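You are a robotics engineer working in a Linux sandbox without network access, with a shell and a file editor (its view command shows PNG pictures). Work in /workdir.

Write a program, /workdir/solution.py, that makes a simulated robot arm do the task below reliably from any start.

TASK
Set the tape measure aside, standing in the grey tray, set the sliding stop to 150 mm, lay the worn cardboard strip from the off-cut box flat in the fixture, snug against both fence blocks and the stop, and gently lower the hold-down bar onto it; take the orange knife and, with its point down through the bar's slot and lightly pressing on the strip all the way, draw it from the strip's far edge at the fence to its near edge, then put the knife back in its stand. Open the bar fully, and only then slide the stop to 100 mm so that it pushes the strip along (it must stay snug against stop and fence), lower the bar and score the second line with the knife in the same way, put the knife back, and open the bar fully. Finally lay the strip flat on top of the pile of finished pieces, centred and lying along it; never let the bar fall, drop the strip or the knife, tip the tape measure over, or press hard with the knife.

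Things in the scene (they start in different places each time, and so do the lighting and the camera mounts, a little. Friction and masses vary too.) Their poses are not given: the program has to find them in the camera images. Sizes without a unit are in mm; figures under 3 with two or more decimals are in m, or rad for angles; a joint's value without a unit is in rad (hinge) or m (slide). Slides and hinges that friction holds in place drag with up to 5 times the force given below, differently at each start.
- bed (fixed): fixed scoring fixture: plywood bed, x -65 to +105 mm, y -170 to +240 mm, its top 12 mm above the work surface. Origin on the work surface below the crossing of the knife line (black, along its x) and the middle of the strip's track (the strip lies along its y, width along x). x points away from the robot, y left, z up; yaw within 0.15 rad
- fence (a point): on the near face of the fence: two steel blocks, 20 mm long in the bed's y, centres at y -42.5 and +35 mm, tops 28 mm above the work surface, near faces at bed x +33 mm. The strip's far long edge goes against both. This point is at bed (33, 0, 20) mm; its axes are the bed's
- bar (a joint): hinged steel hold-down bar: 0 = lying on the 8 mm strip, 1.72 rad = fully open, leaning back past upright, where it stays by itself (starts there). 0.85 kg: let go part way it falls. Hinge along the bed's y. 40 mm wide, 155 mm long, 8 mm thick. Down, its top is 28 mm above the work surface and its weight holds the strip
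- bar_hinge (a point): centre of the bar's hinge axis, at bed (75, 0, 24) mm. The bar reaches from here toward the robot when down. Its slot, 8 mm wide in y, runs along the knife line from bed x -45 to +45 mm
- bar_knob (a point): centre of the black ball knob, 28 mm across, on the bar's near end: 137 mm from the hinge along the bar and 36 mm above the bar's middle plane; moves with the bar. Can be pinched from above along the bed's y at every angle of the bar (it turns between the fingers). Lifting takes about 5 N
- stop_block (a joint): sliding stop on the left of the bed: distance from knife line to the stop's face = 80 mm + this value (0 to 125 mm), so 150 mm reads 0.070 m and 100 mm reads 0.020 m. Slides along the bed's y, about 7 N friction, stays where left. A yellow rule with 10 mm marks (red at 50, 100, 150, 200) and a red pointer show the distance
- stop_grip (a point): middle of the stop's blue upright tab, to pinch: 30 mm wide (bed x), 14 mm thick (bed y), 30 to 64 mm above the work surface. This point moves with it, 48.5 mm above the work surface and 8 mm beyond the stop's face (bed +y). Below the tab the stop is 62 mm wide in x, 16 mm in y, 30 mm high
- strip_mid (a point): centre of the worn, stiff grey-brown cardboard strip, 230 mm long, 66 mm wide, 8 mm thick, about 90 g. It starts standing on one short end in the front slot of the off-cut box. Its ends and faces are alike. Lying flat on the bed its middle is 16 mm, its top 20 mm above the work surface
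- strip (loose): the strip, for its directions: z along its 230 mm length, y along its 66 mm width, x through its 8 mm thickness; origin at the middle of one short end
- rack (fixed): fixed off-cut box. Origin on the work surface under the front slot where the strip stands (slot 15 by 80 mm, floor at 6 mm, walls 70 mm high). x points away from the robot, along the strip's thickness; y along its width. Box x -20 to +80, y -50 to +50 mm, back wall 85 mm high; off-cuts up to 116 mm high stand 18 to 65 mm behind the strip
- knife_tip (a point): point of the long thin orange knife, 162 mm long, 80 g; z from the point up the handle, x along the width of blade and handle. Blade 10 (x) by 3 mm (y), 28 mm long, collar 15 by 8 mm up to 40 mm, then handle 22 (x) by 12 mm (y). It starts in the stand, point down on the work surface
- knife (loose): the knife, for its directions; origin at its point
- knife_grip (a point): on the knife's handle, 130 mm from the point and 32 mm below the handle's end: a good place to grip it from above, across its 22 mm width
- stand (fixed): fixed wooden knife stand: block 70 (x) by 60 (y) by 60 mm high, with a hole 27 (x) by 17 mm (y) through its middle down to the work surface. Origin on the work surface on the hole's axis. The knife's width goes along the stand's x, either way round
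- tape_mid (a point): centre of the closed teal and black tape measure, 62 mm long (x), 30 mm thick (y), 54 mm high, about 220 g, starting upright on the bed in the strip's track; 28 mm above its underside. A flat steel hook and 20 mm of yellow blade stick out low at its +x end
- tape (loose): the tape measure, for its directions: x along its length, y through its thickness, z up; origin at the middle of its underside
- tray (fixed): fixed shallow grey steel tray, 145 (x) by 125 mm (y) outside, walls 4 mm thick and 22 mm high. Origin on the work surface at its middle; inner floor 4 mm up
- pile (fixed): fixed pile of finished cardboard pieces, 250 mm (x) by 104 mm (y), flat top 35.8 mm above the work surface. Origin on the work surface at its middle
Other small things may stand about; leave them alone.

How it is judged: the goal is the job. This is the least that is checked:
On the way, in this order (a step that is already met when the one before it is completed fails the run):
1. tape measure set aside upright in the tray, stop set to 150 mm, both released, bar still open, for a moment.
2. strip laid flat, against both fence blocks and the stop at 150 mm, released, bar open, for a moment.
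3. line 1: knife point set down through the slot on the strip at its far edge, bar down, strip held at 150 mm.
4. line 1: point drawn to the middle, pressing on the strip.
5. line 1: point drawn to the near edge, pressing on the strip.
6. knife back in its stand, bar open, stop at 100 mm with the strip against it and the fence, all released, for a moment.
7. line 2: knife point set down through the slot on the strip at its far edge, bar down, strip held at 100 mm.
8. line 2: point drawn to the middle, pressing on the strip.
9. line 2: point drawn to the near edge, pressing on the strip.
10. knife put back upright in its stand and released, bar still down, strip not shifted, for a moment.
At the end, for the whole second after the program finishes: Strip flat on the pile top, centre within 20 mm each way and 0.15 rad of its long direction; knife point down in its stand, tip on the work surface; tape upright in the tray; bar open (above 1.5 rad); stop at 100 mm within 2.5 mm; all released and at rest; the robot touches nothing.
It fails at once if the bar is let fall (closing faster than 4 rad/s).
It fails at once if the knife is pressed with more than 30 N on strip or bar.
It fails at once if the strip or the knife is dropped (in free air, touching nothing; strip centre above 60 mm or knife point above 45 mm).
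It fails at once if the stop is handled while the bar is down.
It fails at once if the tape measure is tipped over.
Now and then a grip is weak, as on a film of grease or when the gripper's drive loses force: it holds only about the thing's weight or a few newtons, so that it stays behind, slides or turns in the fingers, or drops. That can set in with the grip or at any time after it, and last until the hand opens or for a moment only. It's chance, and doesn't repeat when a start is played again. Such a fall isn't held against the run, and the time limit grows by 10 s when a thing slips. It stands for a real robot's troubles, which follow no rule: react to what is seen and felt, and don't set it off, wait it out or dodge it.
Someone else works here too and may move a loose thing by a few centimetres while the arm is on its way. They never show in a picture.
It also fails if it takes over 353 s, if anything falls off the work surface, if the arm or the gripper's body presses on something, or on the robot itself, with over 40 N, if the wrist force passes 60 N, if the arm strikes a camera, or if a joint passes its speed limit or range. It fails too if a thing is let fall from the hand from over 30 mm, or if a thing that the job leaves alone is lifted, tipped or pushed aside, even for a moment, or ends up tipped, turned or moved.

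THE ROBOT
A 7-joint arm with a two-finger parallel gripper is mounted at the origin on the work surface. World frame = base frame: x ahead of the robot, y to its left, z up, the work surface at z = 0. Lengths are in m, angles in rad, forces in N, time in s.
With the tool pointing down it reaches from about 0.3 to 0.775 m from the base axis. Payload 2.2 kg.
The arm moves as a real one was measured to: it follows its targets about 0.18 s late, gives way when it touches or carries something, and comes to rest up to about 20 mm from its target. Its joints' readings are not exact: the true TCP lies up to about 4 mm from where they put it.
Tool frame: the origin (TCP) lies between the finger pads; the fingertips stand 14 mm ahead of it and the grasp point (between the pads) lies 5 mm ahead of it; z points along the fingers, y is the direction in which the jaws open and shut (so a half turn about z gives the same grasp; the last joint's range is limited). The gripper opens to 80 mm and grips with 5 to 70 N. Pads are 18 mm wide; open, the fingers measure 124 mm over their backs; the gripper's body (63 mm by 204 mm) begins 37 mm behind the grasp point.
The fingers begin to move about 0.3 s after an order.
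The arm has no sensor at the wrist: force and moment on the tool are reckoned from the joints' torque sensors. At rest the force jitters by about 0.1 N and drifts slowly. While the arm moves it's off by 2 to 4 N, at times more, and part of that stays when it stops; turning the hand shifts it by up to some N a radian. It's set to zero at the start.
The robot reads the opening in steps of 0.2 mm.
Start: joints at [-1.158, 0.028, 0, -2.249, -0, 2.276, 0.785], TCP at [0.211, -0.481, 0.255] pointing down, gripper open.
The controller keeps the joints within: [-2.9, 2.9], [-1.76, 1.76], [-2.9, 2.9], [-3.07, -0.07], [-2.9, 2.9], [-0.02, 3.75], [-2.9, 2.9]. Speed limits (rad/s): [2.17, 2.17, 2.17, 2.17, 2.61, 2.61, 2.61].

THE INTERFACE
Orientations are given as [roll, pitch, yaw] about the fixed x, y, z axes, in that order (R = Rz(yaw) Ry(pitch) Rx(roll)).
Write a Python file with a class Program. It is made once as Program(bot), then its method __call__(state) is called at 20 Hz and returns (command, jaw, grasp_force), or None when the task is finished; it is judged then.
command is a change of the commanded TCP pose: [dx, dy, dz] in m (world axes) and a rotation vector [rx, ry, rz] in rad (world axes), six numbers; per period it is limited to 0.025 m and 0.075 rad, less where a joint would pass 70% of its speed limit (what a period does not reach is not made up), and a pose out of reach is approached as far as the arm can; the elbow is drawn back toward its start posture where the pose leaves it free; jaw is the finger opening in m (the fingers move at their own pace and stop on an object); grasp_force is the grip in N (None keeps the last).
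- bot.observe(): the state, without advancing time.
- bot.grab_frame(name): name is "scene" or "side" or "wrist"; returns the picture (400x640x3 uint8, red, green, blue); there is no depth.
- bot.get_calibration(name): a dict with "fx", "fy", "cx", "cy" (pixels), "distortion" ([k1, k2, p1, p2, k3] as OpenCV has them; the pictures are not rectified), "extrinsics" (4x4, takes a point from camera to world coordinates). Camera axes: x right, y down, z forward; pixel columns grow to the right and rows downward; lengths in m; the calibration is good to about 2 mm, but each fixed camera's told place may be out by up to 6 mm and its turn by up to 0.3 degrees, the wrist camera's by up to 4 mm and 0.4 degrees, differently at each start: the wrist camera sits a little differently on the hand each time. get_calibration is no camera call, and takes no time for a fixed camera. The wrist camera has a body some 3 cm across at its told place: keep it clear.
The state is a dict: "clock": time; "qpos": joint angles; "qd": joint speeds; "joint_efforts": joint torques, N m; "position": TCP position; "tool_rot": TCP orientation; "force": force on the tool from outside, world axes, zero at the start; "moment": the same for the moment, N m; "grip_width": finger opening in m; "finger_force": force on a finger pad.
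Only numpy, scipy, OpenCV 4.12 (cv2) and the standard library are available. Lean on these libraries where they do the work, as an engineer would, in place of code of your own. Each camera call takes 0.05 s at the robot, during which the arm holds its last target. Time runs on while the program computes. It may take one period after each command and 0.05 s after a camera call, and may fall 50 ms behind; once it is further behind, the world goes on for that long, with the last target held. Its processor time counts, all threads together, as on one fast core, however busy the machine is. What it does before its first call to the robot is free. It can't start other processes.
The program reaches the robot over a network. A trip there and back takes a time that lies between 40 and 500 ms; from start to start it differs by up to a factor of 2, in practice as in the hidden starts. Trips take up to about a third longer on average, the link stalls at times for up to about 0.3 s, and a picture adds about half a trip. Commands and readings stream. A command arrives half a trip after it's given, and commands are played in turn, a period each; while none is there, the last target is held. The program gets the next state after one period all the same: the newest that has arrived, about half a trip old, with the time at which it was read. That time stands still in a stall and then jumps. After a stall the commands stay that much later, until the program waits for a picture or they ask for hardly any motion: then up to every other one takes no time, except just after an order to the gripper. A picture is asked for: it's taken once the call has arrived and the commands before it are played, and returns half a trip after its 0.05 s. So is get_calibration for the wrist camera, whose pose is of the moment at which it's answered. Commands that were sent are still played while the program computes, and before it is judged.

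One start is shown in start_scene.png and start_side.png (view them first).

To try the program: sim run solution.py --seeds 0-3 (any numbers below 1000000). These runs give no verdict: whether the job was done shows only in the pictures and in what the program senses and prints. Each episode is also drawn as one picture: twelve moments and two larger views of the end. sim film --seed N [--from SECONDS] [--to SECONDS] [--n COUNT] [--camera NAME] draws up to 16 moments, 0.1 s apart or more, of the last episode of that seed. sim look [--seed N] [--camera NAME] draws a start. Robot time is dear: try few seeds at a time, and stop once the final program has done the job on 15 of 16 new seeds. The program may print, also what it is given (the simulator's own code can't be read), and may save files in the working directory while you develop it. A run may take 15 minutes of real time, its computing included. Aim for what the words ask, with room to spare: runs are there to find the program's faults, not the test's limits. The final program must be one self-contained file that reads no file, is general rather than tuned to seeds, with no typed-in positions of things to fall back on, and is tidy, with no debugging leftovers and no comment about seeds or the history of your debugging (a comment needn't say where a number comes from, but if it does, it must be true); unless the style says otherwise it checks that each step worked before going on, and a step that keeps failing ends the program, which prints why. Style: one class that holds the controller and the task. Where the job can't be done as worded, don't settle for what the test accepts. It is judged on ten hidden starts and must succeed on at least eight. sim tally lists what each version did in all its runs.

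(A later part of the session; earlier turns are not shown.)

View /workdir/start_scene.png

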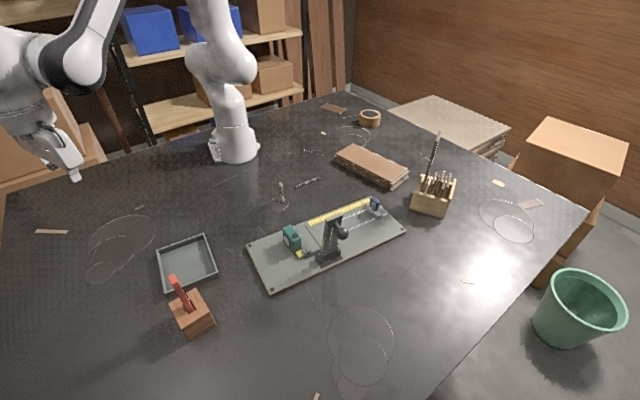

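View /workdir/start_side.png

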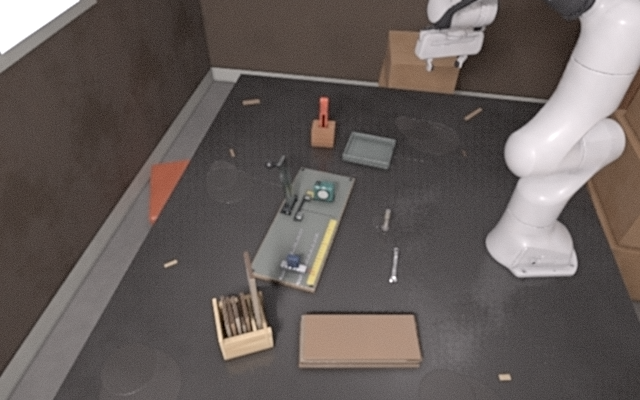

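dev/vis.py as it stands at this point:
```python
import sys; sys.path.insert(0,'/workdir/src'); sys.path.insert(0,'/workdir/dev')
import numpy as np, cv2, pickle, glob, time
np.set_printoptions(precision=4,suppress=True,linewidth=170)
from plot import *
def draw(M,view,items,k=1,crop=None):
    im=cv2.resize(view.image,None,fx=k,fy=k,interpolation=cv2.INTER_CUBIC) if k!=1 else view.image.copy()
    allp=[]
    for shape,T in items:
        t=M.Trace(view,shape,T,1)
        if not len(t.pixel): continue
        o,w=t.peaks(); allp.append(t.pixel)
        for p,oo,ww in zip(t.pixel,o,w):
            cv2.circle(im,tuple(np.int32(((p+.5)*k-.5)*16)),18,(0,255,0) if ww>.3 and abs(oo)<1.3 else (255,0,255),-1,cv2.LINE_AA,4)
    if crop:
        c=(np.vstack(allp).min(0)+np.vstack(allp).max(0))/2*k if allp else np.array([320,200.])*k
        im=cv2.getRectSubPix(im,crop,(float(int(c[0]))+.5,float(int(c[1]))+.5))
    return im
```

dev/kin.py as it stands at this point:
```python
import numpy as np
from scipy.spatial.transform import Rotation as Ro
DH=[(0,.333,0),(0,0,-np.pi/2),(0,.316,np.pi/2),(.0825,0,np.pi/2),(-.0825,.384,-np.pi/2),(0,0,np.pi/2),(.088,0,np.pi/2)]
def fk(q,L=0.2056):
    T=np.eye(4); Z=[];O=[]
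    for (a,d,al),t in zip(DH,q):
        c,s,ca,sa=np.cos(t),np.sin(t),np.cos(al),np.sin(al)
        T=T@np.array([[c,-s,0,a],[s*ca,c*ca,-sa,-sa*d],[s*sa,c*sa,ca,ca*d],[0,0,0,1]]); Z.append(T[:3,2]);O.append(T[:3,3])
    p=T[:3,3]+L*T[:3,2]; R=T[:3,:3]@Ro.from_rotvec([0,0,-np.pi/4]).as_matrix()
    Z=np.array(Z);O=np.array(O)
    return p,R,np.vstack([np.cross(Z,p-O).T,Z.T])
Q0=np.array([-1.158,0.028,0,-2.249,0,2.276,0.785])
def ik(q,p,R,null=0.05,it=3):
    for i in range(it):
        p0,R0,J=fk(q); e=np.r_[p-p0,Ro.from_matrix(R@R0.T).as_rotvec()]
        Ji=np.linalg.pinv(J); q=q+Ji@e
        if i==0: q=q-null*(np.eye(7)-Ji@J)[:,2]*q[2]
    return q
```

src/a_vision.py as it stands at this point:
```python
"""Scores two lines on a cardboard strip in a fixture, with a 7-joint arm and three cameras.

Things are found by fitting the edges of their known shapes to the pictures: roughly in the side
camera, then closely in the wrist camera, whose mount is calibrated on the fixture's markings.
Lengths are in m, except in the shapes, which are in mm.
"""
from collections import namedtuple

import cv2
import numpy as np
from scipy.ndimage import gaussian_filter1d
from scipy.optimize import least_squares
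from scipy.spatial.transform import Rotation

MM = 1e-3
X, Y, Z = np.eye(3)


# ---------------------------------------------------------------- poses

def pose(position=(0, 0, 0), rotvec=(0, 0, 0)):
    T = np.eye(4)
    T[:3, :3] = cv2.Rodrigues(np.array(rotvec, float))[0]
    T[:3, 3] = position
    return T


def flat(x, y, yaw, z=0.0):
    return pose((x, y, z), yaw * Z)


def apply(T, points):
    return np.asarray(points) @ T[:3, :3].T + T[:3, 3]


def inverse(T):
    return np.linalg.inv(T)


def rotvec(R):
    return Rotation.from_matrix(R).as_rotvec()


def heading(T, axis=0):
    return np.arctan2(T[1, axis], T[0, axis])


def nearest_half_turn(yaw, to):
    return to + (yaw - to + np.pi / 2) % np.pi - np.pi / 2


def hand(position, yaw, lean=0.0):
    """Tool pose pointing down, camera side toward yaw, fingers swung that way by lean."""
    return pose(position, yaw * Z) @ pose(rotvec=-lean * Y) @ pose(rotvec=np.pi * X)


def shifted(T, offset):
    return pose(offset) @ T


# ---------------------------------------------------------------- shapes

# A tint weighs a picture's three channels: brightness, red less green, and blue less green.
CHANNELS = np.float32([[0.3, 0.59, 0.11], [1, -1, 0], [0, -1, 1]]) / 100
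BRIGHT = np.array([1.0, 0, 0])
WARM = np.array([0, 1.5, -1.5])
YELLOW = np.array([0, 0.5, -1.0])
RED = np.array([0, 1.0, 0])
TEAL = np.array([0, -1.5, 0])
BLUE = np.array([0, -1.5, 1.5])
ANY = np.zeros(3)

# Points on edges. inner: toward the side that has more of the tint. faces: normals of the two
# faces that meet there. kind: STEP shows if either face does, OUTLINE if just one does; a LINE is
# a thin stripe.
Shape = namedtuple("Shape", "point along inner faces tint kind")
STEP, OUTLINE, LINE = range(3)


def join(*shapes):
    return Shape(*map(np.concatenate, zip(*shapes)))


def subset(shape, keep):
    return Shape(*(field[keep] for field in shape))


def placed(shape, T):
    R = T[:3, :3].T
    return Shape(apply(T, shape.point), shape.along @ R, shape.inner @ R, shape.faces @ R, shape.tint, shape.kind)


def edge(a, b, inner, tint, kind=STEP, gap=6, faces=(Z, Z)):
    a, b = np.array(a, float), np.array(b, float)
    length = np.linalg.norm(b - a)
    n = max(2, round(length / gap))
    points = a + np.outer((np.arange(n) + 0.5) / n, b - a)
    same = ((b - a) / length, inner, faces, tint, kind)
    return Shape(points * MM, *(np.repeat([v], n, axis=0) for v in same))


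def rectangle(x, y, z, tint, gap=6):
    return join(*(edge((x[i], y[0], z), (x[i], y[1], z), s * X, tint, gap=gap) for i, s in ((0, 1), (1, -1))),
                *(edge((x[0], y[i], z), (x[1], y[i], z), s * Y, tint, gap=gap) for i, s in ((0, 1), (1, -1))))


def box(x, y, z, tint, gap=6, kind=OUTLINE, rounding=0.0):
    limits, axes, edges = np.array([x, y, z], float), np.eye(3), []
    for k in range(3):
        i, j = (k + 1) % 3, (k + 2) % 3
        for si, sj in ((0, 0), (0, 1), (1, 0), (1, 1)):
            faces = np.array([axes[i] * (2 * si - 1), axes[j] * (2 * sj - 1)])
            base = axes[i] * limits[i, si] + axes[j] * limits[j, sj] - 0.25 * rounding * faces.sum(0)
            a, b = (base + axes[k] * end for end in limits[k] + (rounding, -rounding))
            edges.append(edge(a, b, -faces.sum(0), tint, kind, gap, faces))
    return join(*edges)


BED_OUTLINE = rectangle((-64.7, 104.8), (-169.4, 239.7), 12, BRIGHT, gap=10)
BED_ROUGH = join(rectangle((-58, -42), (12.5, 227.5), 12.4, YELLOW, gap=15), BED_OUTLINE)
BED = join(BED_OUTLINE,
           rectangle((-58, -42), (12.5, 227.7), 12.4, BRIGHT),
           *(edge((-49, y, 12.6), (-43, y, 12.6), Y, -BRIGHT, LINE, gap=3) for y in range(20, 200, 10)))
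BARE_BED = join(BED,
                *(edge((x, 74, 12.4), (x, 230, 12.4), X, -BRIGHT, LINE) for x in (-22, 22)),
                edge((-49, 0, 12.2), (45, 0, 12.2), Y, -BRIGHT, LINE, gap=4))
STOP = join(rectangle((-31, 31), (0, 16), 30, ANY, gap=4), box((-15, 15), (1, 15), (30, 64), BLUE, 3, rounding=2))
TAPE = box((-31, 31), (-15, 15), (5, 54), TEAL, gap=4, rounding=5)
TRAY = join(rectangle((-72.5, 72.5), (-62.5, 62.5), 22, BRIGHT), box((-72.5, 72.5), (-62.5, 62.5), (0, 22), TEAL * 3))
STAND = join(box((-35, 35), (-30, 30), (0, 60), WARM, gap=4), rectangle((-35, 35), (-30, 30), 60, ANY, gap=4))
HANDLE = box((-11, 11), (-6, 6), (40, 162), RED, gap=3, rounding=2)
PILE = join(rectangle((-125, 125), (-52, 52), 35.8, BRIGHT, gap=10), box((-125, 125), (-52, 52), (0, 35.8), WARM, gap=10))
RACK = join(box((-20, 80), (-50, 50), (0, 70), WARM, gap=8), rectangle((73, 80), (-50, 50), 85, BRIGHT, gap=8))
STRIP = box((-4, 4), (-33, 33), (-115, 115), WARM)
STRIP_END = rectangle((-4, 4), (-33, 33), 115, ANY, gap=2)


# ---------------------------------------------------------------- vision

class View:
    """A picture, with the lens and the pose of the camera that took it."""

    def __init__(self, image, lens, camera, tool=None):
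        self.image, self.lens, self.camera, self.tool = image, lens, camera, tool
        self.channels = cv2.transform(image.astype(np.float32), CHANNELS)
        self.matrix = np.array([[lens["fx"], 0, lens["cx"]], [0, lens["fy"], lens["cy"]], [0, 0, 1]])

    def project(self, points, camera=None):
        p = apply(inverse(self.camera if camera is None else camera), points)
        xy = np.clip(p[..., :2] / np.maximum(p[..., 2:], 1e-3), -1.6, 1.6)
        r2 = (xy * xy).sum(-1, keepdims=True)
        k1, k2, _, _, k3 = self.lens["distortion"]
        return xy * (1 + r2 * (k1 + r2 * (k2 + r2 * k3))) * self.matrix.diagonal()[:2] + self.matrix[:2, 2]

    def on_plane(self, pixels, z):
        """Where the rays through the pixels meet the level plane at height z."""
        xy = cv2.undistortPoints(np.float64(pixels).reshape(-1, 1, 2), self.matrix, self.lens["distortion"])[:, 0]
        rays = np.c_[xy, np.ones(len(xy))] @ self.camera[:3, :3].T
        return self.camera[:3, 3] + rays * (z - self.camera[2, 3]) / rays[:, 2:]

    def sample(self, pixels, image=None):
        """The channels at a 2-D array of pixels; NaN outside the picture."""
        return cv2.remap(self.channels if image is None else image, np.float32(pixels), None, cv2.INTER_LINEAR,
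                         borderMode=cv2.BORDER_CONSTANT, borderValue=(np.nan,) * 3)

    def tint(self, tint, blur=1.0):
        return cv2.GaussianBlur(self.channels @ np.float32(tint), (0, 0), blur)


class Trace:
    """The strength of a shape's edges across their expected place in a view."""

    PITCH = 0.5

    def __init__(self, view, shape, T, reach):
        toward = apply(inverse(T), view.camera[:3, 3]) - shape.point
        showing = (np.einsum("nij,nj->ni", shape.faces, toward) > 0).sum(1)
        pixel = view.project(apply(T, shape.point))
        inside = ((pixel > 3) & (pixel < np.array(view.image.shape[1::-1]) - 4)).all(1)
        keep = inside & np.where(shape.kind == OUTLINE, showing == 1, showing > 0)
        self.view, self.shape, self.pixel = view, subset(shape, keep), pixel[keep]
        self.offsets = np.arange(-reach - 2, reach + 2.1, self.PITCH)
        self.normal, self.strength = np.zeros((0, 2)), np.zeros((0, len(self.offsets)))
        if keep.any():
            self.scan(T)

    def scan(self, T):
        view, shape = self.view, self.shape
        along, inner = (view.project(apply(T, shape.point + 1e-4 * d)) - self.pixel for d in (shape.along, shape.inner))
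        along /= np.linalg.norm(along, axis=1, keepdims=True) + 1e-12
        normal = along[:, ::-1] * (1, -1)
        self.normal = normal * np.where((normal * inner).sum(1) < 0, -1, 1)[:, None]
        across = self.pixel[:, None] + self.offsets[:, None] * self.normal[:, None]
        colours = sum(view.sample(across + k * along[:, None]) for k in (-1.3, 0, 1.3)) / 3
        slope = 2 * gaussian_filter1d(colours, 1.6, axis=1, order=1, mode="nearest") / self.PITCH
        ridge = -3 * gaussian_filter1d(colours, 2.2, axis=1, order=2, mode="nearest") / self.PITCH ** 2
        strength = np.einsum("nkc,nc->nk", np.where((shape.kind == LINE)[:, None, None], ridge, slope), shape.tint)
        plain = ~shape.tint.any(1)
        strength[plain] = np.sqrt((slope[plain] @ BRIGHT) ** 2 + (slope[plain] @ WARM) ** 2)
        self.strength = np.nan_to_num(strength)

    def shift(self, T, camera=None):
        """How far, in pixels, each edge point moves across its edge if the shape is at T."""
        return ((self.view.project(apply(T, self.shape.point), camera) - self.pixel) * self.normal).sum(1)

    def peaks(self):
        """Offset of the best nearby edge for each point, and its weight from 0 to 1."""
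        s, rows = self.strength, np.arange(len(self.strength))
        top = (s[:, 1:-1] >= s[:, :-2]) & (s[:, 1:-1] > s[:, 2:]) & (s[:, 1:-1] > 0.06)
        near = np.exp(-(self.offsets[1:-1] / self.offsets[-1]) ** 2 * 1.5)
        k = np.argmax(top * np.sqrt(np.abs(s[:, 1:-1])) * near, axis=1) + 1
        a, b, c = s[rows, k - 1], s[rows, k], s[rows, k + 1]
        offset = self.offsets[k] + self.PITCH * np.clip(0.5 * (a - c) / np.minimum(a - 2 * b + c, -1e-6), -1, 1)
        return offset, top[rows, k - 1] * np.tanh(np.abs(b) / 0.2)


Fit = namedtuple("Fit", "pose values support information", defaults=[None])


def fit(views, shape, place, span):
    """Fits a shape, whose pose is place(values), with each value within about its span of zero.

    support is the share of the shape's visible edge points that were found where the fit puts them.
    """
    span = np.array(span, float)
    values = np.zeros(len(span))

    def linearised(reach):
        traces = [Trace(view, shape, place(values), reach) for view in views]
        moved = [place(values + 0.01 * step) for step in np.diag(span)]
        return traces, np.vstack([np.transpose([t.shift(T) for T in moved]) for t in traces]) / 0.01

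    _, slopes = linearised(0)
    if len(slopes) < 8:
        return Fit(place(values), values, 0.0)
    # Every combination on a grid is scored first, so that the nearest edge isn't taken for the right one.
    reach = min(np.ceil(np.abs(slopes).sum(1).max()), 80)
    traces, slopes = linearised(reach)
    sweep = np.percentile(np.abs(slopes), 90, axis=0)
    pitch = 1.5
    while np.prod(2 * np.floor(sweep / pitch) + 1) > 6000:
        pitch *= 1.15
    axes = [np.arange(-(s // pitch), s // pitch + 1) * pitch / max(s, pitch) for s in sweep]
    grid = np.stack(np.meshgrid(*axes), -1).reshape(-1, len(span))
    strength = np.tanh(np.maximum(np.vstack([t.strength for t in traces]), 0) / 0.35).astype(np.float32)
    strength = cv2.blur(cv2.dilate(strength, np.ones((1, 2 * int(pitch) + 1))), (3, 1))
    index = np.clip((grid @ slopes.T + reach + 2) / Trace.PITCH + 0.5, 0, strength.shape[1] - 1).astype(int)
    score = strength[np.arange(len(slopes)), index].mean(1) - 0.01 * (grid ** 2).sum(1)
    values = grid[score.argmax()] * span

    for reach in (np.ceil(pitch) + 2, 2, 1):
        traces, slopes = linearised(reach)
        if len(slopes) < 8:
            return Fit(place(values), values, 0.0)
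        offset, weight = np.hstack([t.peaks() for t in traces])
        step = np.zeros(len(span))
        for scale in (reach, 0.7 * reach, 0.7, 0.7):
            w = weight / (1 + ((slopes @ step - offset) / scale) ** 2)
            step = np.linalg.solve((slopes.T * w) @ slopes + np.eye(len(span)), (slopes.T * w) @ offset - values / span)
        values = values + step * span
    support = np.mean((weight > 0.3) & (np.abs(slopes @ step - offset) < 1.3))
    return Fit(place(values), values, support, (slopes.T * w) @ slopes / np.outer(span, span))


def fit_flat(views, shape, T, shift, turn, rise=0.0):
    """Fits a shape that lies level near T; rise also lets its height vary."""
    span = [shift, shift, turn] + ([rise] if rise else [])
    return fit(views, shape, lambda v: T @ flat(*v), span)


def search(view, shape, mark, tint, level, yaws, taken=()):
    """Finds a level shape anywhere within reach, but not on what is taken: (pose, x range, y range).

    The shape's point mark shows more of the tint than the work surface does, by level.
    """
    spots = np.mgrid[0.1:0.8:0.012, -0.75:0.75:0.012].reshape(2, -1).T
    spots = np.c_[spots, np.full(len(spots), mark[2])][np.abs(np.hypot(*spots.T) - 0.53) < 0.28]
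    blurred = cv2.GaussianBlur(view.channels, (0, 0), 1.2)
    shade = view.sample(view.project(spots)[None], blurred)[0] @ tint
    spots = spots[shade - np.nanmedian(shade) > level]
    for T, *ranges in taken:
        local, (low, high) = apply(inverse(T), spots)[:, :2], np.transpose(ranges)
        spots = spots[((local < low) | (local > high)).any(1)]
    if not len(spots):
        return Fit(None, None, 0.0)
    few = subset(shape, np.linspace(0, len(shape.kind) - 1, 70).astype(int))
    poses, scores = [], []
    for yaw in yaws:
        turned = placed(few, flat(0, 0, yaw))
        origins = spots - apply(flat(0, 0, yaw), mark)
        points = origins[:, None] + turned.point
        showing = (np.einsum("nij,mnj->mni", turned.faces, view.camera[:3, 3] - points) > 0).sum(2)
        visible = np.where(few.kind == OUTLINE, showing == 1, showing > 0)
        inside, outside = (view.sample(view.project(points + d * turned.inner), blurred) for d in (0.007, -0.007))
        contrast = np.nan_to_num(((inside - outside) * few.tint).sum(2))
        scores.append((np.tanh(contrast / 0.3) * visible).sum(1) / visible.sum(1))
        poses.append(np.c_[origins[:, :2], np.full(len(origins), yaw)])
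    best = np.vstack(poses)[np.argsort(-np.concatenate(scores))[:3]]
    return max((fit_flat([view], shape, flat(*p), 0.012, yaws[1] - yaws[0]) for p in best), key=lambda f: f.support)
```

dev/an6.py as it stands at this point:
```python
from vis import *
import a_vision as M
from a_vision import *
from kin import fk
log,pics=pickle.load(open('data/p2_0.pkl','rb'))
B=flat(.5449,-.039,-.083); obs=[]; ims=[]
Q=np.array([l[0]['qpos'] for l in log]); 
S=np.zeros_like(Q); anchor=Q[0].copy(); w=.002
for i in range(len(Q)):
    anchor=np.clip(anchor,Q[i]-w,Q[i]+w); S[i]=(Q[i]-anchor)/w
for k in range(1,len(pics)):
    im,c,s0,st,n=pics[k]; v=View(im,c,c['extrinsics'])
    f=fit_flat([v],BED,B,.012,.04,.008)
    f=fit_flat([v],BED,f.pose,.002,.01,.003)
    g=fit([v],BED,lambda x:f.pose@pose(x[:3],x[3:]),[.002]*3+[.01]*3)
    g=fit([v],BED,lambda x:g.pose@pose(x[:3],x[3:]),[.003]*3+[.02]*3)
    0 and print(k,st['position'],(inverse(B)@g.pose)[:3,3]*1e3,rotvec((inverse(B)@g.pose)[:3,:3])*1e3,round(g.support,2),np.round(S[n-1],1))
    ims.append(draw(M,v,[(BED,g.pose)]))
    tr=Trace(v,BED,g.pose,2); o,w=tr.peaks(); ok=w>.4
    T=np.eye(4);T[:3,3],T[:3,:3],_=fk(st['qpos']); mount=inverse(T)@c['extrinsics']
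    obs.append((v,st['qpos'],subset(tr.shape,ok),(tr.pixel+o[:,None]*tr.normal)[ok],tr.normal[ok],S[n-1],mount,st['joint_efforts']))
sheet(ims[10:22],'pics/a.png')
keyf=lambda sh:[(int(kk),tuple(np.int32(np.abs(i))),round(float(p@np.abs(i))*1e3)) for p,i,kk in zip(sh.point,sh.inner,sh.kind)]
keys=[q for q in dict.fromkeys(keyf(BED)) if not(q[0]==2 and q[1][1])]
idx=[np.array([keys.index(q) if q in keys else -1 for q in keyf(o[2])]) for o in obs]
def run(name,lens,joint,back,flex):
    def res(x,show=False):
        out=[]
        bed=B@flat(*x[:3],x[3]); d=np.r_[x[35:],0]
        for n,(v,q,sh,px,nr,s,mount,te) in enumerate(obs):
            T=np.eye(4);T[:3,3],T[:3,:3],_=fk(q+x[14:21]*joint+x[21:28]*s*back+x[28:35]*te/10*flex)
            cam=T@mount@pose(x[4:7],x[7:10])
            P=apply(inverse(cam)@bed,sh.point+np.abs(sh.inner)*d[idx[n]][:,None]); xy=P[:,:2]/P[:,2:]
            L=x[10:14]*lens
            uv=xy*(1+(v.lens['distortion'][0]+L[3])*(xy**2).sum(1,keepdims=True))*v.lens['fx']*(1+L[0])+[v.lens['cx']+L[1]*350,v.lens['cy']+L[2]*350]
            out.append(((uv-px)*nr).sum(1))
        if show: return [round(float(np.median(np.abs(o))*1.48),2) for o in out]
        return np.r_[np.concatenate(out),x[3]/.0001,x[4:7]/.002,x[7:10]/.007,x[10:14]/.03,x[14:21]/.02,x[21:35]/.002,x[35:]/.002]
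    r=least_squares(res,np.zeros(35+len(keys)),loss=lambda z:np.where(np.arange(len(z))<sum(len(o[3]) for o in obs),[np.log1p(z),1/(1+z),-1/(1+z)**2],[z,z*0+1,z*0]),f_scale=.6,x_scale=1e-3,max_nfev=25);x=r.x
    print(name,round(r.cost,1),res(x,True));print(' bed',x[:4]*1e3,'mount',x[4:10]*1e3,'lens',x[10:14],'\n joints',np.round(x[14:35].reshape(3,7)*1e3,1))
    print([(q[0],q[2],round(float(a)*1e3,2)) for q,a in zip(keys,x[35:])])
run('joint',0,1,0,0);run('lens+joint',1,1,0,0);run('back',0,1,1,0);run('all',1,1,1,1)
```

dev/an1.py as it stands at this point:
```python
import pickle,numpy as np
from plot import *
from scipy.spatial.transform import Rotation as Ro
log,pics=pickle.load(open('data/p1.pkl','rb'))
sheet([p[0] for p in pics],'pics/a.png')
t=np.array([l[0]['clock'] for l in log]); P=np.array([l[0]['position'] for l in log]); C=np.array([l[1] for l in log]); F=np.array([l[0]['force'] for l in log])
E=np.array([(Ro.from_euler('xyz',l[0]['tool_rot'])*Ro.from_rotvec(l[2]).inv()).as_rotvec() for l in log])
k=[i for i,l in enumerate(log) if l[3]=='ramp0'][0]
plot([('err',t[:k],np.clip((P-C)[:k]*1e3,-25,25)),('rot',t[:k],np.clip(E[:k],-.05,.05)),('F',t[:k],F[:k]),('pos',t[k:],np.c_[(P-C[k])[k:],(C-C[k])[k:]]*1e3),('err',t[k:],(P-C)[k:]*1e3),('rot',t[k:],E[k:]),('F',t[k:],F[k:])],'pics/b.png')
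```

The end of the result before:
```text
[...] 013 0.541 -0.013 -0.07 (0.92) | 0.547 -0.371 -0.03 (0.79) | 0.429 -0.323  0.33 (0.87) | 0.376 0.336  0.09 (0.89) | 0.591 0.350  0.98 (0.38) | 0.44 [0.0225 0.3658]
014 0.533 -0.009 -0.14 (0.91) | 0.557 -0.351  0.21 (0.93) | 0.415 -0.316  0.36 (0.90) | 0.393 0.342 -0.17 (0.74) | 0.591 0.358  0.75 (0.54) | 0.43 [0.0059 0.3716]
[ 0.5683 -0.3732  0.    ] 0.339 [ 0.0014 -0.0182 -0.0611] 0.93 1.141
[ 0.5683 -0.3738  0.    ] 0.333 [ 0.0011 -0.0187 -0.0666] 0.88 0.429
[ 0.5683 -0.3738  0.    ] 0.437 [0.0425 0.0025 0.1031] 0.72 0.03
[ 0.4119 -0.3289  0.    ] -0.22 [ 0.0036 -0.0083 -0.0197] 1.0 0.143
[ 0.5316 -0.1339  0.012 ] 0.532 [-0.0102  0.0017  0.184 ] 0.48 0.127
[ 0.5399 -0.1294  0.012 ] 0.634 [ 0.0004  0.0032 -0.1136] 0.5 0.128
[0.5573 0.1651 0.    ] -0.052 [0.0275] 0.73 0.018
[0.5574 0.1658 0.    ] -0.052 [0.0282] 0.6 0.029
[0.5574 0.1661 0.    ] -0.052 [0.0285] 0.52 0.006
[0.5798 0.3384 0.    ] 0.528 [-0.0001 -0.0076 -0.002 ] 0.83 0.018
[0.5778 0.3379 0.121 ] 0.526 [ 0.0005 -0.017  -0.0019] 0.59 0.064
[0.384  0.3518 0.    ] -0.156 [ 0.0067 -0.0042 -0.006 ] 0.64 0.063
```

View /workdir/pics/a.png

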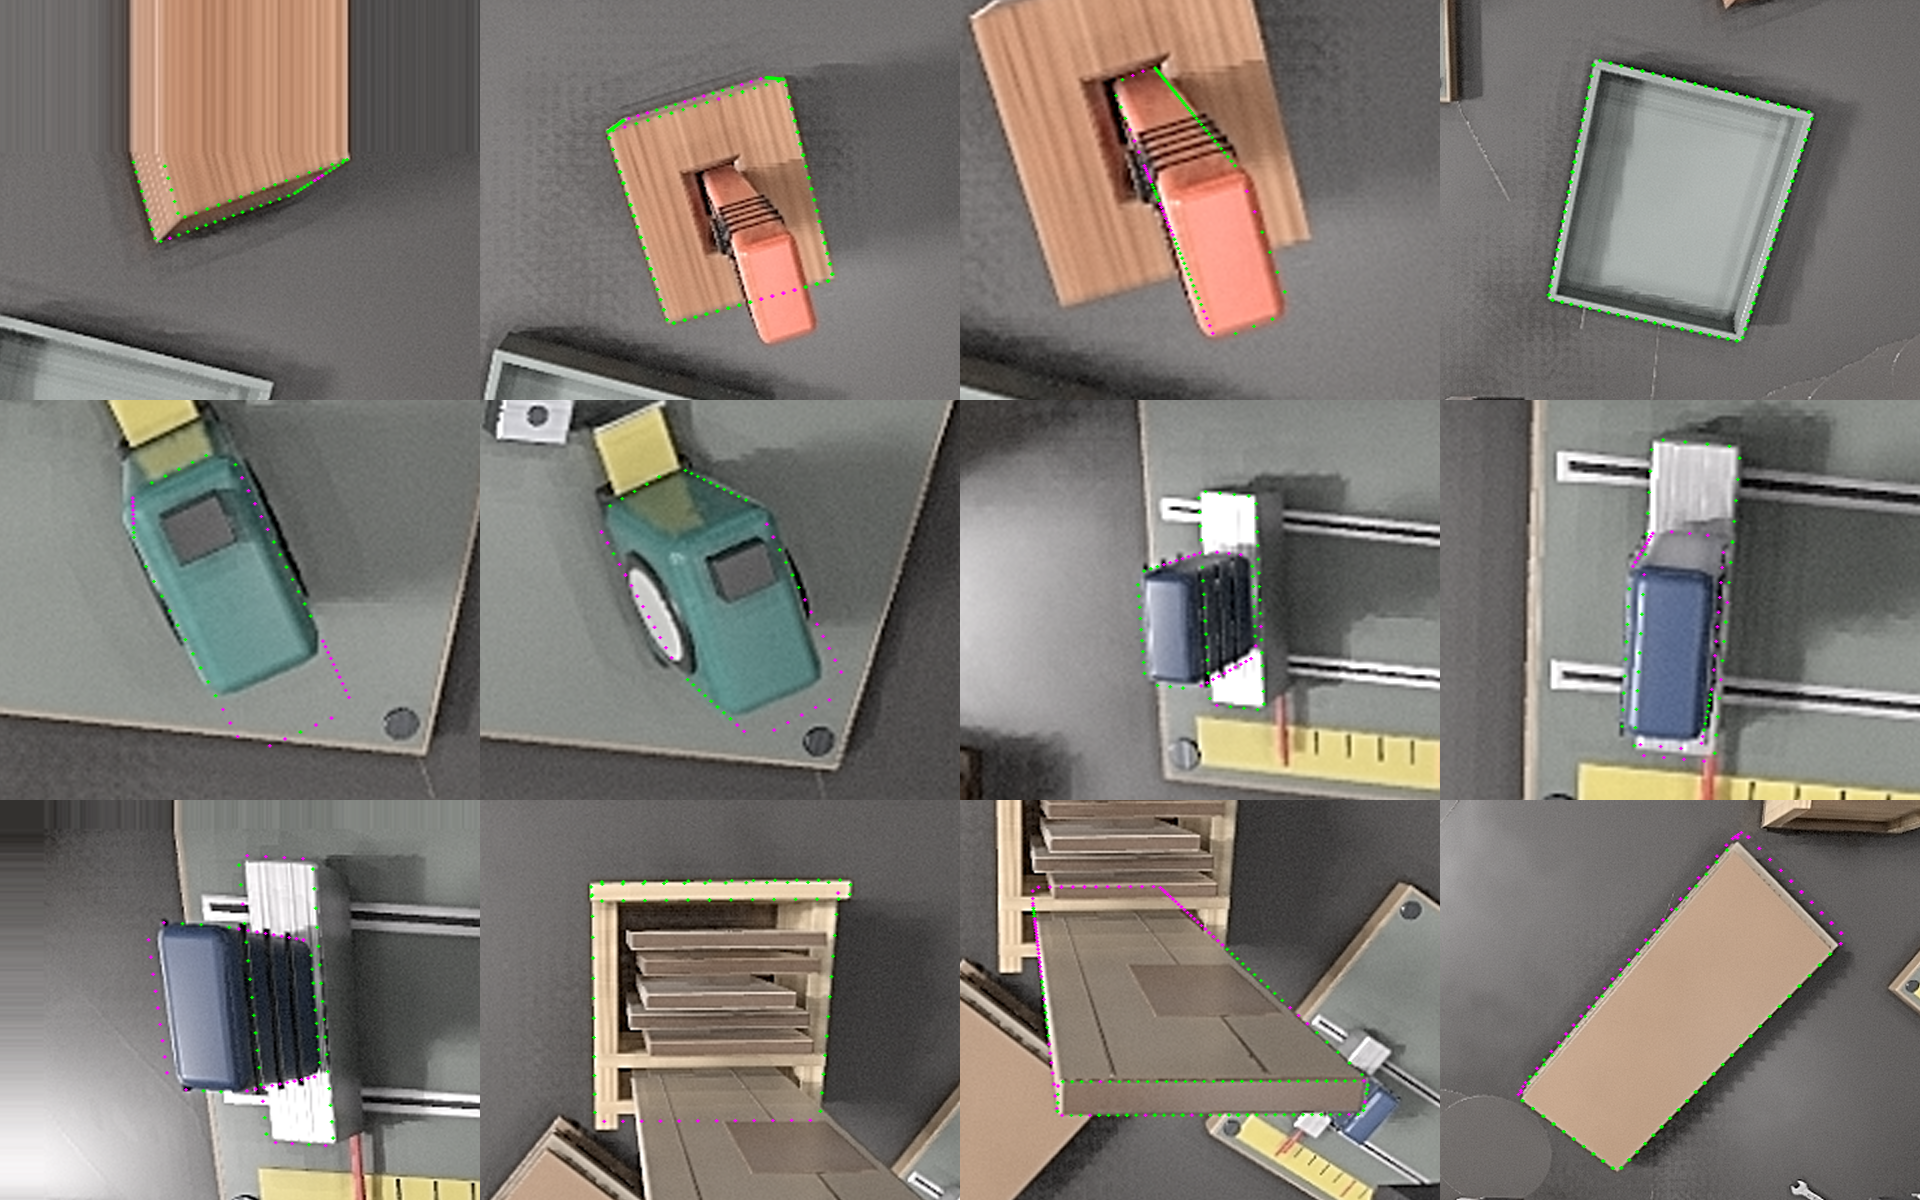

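```bash
cd /workdir; python3 - <<'E'
s=open('src/a_vision.py').read()
s=s.replace("same = ((b - a) / length, inner, faces, tint, kind)","same = ((b - a) / n * MM, inner, faces, tint, kind)")
s=s.replace("""    length = np.linalg.norm(b - a)
    n = max(2, round(length / gap))""","""    n = max(2, round(np.linalg.norm(b - a) / gap))""")
s=s.replace("# Points on edges. inner:","# Points on edges. along: to the next point. inner:")
s=s.replace("""        along, inner = (view.project(apply(T, shape.point + 1e-4 * d)) - self.pixel for d in (shape.along, shape.inner))
        along /= np.linalg.norm(along, axis=1, keepdims=True) + 1e-12
""","""        along, inner = (view.project(apply(T, shape.point + d)) - self.pixel for d in (shape.along, 1e-4 * shape.inner))
        spacing = np.linalg.norm(along, axis=1) + 1e-12
        along /= spacing[:, None]
        self.share = np.minimum(spacing / 3, 1)
""")
s=s.replace("self.normal, self.strength = np.zeros((0, 2)), np.zeros((0, len(self.offsets)))","self.normal, self.share, self.strength = np.zeros((0, 2)), np.zeros(0), np.zeros((0, len(self.offsets)))")
s=s.replace("""    score = strength[np.arange(len(slopes)), index].mean(1) - 0.01 * (grid ** 2).sum(1)
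""","""    share = np.hstack([t.share for t in traces])
    score = strength[np.arange(len(slopes)), index] @ share / share.sum() - 0.01 * (grid ** 2).sum(1)
""")
s=s.replace("""        step = np.zeros(len(span))
        for scale""","""        share, step = np.hstack([t.share for t in traces]), np.zeros(len(span))
        for scale""").replace("w = weight / (1 +","w = share * weight / (1 +")
s=s.replace("support = np.mean((weight > 0.3) & (np.abs(slopes @ step - offset) < 1.3))","support = np.average((weight > 0.3) & (np.abs(slopes @ step - offset) < 1.3), weights=share)")
open('src/a_vision.py','w').write(s)
E
cat > dev/dims.py <<'E'
from vis import *
import a_vision as M
from a_vision import *
from kin import fk
def views(fn):
    log,pics=pickle.load(open(fn,'rb'))
    off=np.array([0,-2,1.4,-2.4,24.9,-2.8,-42.9])*1e-3; dm=pose(np.array([-1.89,-2.91,1.05])*1e-3,np.array([1,8,-1.8])*1e-3)
    V=[]
    for im,c,_,st,*_ in pics:
        T=np.eye(4);T[:3,3],T[:3,:3],_=fk(st['qpos']); mount=inverse(T)@c['extrinsics']
        T[:3,3],T[:3,:3],_=fk(st['qpos']+off); V.append(View(im,c,T@mount@dm))
    return V
B=flat(.5449,-.039,-.083)@flat(.0015,.007,.0305)
def dims(V,fn,p,sig,reaches=(6,4,3,2,2,1,1)):
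    """fn(p)->world shape"""
    p=np.array(p,float); p0=p.copy(); sig=np.array(sig,float); I=np.eye(4)
    for reach in reaches:
        sh=fn(p); A=[];b=[];w=[]
        ds=[fn(p+s*1e-5).point-sh.point for s in np.diag(sig)]
        for v in V:
            t=Trace(v,sh,I,reach)
            if not len(t.pixel): continue
            idx=[np.argmin(np.abs(sh.point-q).sum(1)) for q in t.shape.point]
            A.append(np.transpose([((v.project(t.shape.point+d[idx])-t.pixel)*t.normal).sum(1)/1e-5 for d in ds])); o,ww=t.peaks(); b.append(o); w.append(ww*t.share)
        A=np.vstack(A);b=np.hstack(b);w=np.hstack(w); st=p*0
        for k in range(5):
            W=w/(1+((A@st-b)/(reach*.6))**2); st=np.linalg.solve((A.T*W)@A+np.eye(len(p)),(A.T*W)@b-(p-p0)/sig)
        p=p+st*sig
    print(np.round(p,2),np.mean((np.abs(b)<1)&(w>.1)).round(2)); return fn(p)
if __name__=='__main__':
    V=views('data/p2_0.pkl')[1:]; V1=views('data/p1.pkl')
    V=V+[V1[k] for k in(2,3,4,9,10)]
    for v in V:
        g=fit([v],BARE_BED,lambda x:B@pose(x[:3],x[3:]),[.002]*3+[.003]*3); v.camera=B@inverse(g.pose)@v.camera
    S=B
    a=dims(V,lambda p:placed(rectangle(p[:2],p[2:4],p[4],BRIGHT,3),S),[-31,31,199,215,30],[3]*5)
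    b=dims(V,lambda p:placed(box(p[:2],p[2:4],(40,p[4]),BLUE,3,rounding=2),S),[-15,15,200,214,64],[3]*5)
    c=dims(V,lambda p:placed(edge((-40,p[0],p[1]),(-33,p[0],p[1]),Y,RED,LINE,2),S),[199,15],[3]*2)
    d=dims(V,lambda p:placed(join(rectangle(p[:2],p[2:4],p[6],BRIGHT,3),rectangle(p[:2],p[4:6],p[6],BRIGHT,3)),S),[33,47,25,45,-52.5,-32.5,28],[3]*7)
    e=dims(V,lambda p:placed(join(box((-p[3],p[3]),(-p[4],p[4]),(8,p[5]),TEAL,4,rounding=5),rectangle(p[6:8],(-p[8],p[8]),p[9],YELLOW,3)),B@flat(p[0]*MM,p[1]*MM,p[2]/100,.012)),[5,-95,55,28,15,50,31,51,10,5],[5]*10,(10,8,6,4,3,2,2,1,1))
    I=np.eye(4)
    sheet([draw(M,V[k],[(a,I),(b,I),(c,I)],4,(480,400)) for k in(18,19,21,22)]+[draw(M,V[k],[(e,I)],3.5,(480,400)) for k in(0,11,14,15,23,25,9,3)],'pics/a.png',4)
E
python3 dev/dims.py
```

View /workdir/pics/a.png

```text
[-30.48  30.46 198.59 214.01  28.63] 0.78
[-14.74  14.51 200.19 212.96  62.04] 0.48
[199.28  16.18] 0.99
[ 33.62  46.7   25.5   45.31 -52.03 -32.09  26.69] 1.0
[ -0.17 -95.08  53.57  26.55  13.97  53.76  28.93  48.57   9.8    8.89] 0.75
```

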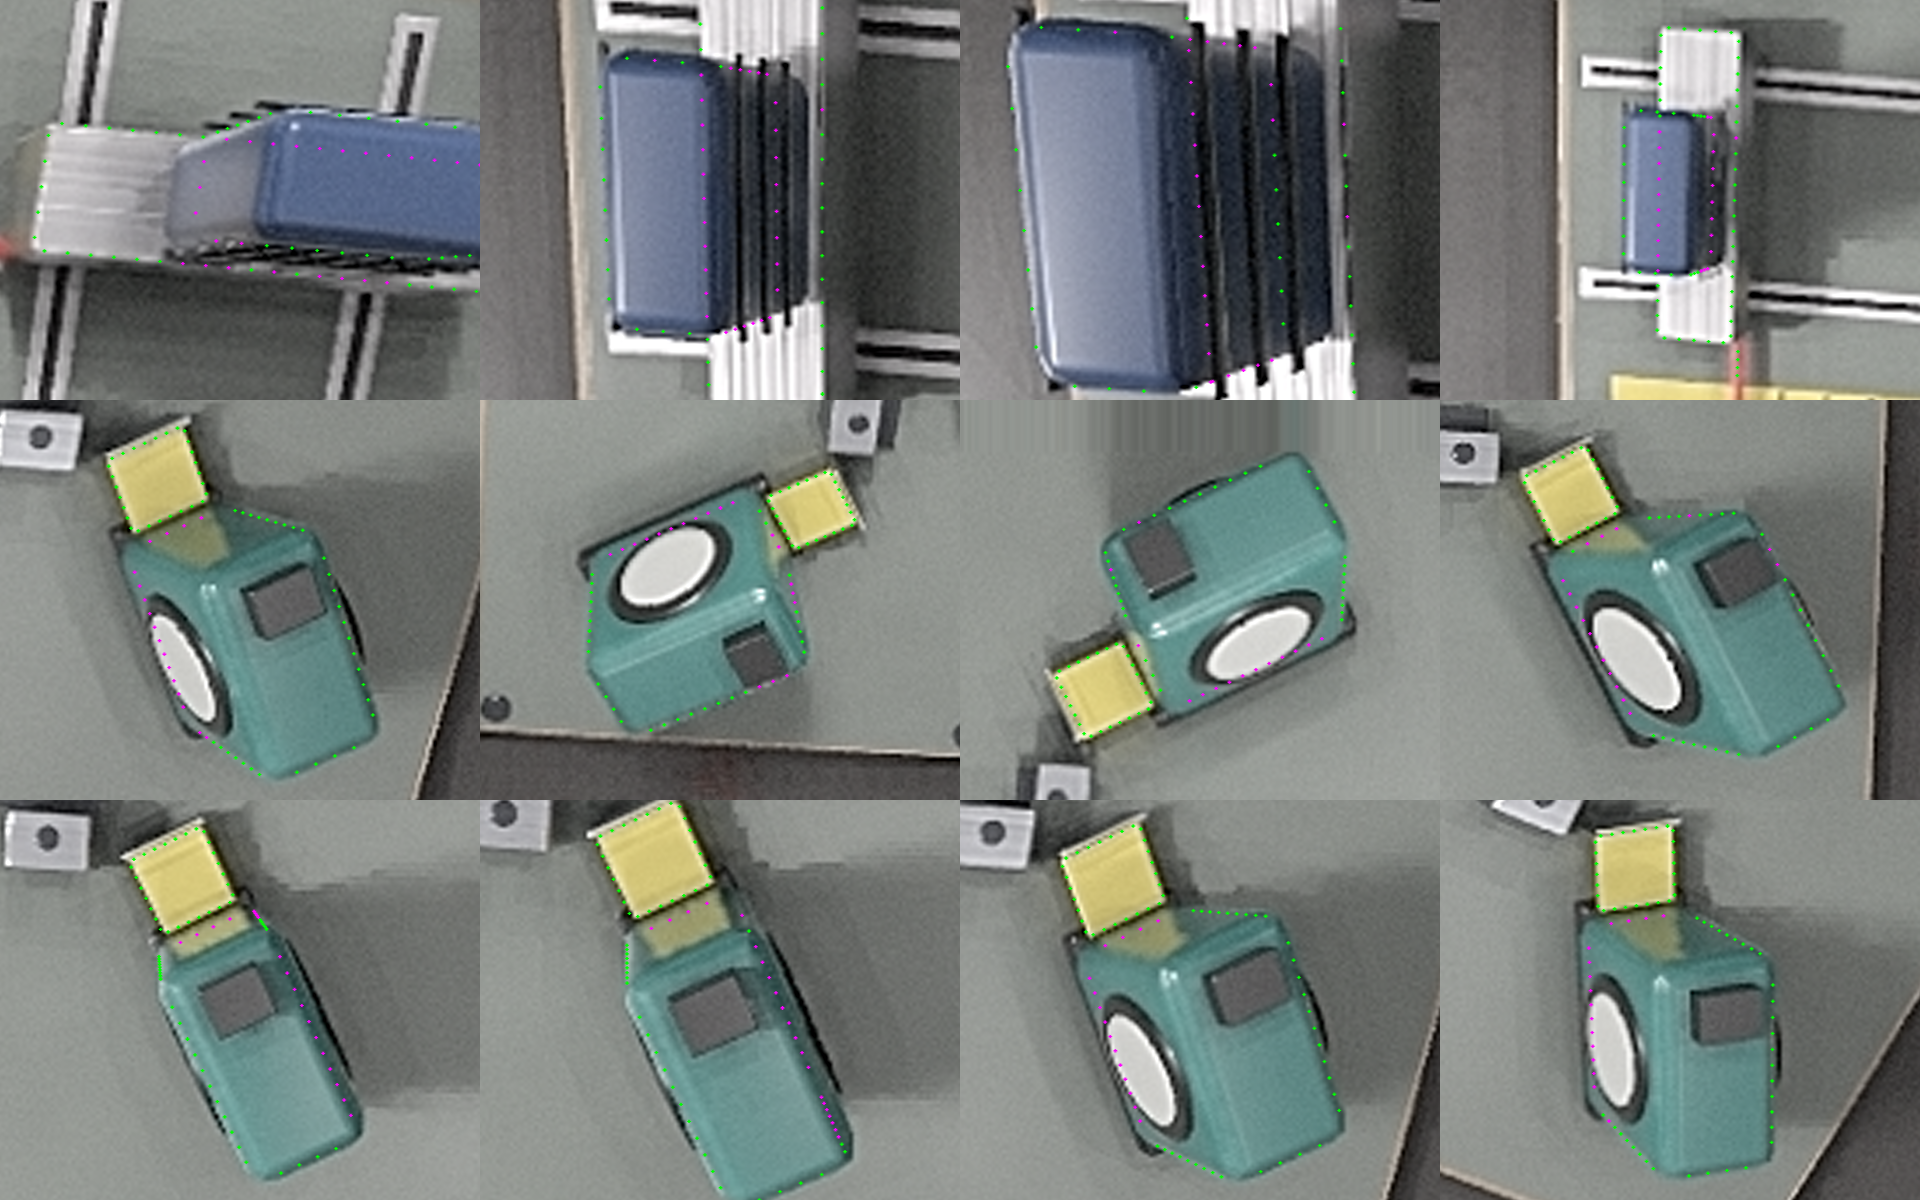

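```bash
cd /workdir; cat > dev/an9.py <<'E'
from vis import *
from a_vision import *
exec(open('dev/ctl0.py').read().split('class Program')[0])
log,pics=pickle.load(open('data/p2_0.pkl','rb'))
Q=np.array([l[0]['qpos'] for l in log]); QD=np.array([l[0]['qd'] for l in log]);t=np.array([l[0]['clock'] for l in log])
S=np.zeros_like(Q); anchor=Q[0].copy(); w=.0006
for i in range(len(Q)):
    anchor=np.clip(anchor,Q[i]-w,Q[i]+w); S[i]=(Q[i]-anchor)/w
rows=[]
for p in pics:
    i=p[4]-19; q=Q[i+1]; T,J,K=kinematics(q); Ji=np.linalg.pinv(J)
    dq=Ji@twist(T,log[i][2]); 
    moved_=np.abs(Q[i]-Q[i-25])>.004
    rows.append((K@dq,S[i],moved_,J[2],log[i][3]))
    print(np.round(K@dq,2)[[1,3,4,5,6]],np.round(S[i]*moved_,1)[[1,3,4,5,6]],np.round(log[i][3],1)[[1,3,4,5,6]],np.round(J[2],2)[[1,3,5]],np.round(twist(T,log[i][1])*1e3,1))
for j in (1,3,4,5,6):
    r=[x for x in rows if x[2][j] and abs(x[1][j])>.9]
    A=np.array([[x[1][j],x[3][j] if j in(1,3) else 1] for x in r]); b=np.array([x[0][j] for x in r]); c=np.linalg.lstsq(A,b,rcond=None)[0]; print(j+1,c,np.std(A@c-b),len(b))
E
python3 dev/an9.py
```

```text
[-1.42  3.04  0.19 -0.51 -0.53] [ 1.  1. -1. -1. -1.] [ 0.2  1.   0.4 -1.  -1. ] [-0.53  0.44  0.09] [-0.7 -1.   0.3  4.5  7.7  4.4]
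[-2.84  3.21  0.96 -0.21 -0.15] [ 1.  1. -1.  1.  1.] [-1.   1.   1.  -0.9 -0.6] [-0.52  0.43  0.09] [ 1.3  0.3  0.1  2.5  4.4 -4.4]
[-1.58  3.07  0.88  0.12  0.1 ] [0. 0. 1. 0. 1.] [ 0.   1.   1.   0.1 -0. ] [-0.53  0.43  0.09] [ 0.6 -0.9  0.2  0.4  6.7 -4.7]
[-3.03  0.23  0.84  0.29 -0.5 ] [ 0.  0.  1.  0. -1.] [-1.  -1.   1.   0.9 -1. ] [-0.54  0.44  0.09] [-1.2  0.1  0.1  0.8  8.8  3.4]
[-0.58  3.02  0.83  0.03 -0.6 ] [-0. -0.  0.  0. -1.] [ 0.9  1.   1.   0.3 -1. ] [-0.54  0.43  0.09] [-0.1  0.5  0.4  1.2  9.2  7.7]
[-0.59  3.03  0.89  0.25  0.58] [-0. -0.  0.  0.  1.] [0.9 1.  1.  0.8 0.9] [-0.54  0.43  0.09] [-0.1  0.7  0.4 -0.3  9.  -6.9]
[-0.51  3.04  0.95  0.35  0.65] [-0. -0.  0.  0.  1.] [1. 1. 1. 1. 1.] [-0.54  0.43  0.09] [-0.1  0.6  0.5  0.6  9.  -8.6]
[-0.5   3.04  0.28  0.38 -0.72] [-0. -0.  0.  0. -1.] [ 1.   1.   0.4  1.  -1. ] [-0.54  0.43  0.09] [-0.1  1.8  0.5  0.9  8.8 13.4]
[-1.43  3.46  0.22 -0.5  -0.42] [ 1.  1.  0. -1. -0.] [ 1.   1.   0.4 -1.  -0.9] [-0.57  0.44  0.09] [-0.5  0.2  2.   0.5  7.8  3. ]
[-2.77 -0.13  0.75  0.26 -0.48] [-1. -1.  0.  1. -0.] [-1.  -1.   0.9  1.  -1. ] [-0.54  0.44  0.09] [-1.6  0.2 -0.5  0.8  9.6  2.9]
[-2.59 -0.13  0.9   0.27 -0.5 ] [-1. -1.  0.  1. -0.] [-1. -1.  1.  1. -1.] [-0.51  0.43  0.09] [-1.4  0.1 -0.7  0.3  9.7  3.2]
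[-1.28  3.41  0.74 -0.49 -0.47] [ 1.  1.  0. -1. -0.] [ 1.   1.   0.9 -1.  -1. ] [-0.54  0.43  0.09] [-0.6  0.1  2.  -0.1  7.6  3.3]
[-0.81  3.08 -0.63  0.02 -0.6 ] [ 1.  0. -0. -0. -1.] [ 0.9  1.  -0.3  0.3 -1. ] [-0.54  0.43  0.09] [-0.4  0.8  0.8 -4.1  8.7 10.2]
[-0.99  3.17  0.39  0.51  0.54] [ 0.  0.  0. -0.  1.] [0.9 1.  0.2 1.  1. ] [-0.54  0.43  0.09] [-0.1  0.9  1.   1.7  5.8 -5.4]
[-1.64  2.02 -0.53 -0.32  0.48] [-0.8  1.  -1.  -1.   0. ] [-1.   1.  -0.9 -1.   0.8] [-0.54  0.47  0.09] [ 0.6  0.9 -2.7  4.4  5.3 -7. ]
[-2.58  1.7  -0.58  0.76  0.45] [ 1. -1. -1.  1.  1.] [ 1.  -1.  -0.9  1.   0.9] [-0.5   0.41  0.05] [ 0.2 -0.9  4.4  6.7 -4.3 -5.5]
[-0.48  0.    0.79  0.41 -0.53] [-1. -1.  1.  1. -1.] [ 1. -1.  1.  1. -1.] [-0.52  0.46  0.15] [-2.1  0.5 -0.2 -2.5 10.5  4.3]
[-3.05  4.98  0.2  -0.82 -0.36] [ 1.  1.  1. -1. -1.] [ 0.9  1.  -0.3 -0.9 -0.3] [-0.6   0.41  0.04] [ 0.8  0.6  5.4  6.2 12.8  5. ]
[-3.67  0.59  0.31 -0.55 -0.43] [-1. -1.  1. -1. -1.] [-1.  -0.9  1.  -1.  -1. ] [-0.52  0.43  0.07] [-1.6 -0.4  1.2 -8.3  5.8  7.8]
[-2.68  2.2  -1.25  0.66  0.5 ] [ 0.9 -1.  -1.   1.   1. ] [ 1.  -1.  -0.4  1.   0.7] [-0.51  0.36  0.09] [  1.7  -0.2   5.1 -11.5   2.8  -0.6]
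[-1.54  0.46 -0.31 -0.07  0.5 ] [ 0. -0.  1.  0.  1.] [-0.4 -0.7 -1.   0.5  1. ] [-0.5   0.36  0.09] [-0.6  1.3 -1.   0.6 13.1 -6.5]
[-3.44  2.89  0.37  0.09  0.37] [ 0. -0.  1. -1.  1.] [-1.   0.  -1.  -0.6  1. ] [-0.5   0.36  0.09] [ 3.1  1.8  1.1 10.9  4.1 -7.6]
[-1.22  2.96  0.53  0.31 -0.58] [ 1. -0. -1.  1. -1.] [ 0.2  0.9  1.   1.  -1. ] [-0.5   0.34  0.09] [ 1.2  0.5 -0.4  2.6 11.8  8.2]
[-0.68  1.91  0.97 -0.88 -0.53] [-0.9  1.   1.  -1.  -1. ] [-1.   1.   0.9 -1.  -0.9] [-0.51  0.43  0.09] [ 0.4  0.3 -4.   0.4 18.9  4. ]
[-1.42  3.72 -0.72 -0.72 -0.13] [ 1.  1.  1. -1. -1.] [ 0.4  1.  -0.8 -1.  -0.1] [-0.55  0.44  0.09] [ 1.4  3.3  1.2  1.6 14.9  6.8]
[-1.46  4.04  1.17 -0.58  0.09] [ 1.  1. -1. -1.  1.] [ 0.1  1.   1.  -1.  -0.1] [-0.57  0.46  0.09] [ 2.   0.6  0.9  2.  15.6 -6.3]
2 [0.15   3.6623] 0.9290332171012505 16
4 [1.2722 4.5566] 0.9844087620332899 15
5 [0.1513 0.2199] 0.6821190414035354 16
6 [ 0.4401 -0.0895] 0.2736744549036557 17
7 [ 0.4319 -0.0691] 0.20076729933812015 21
```

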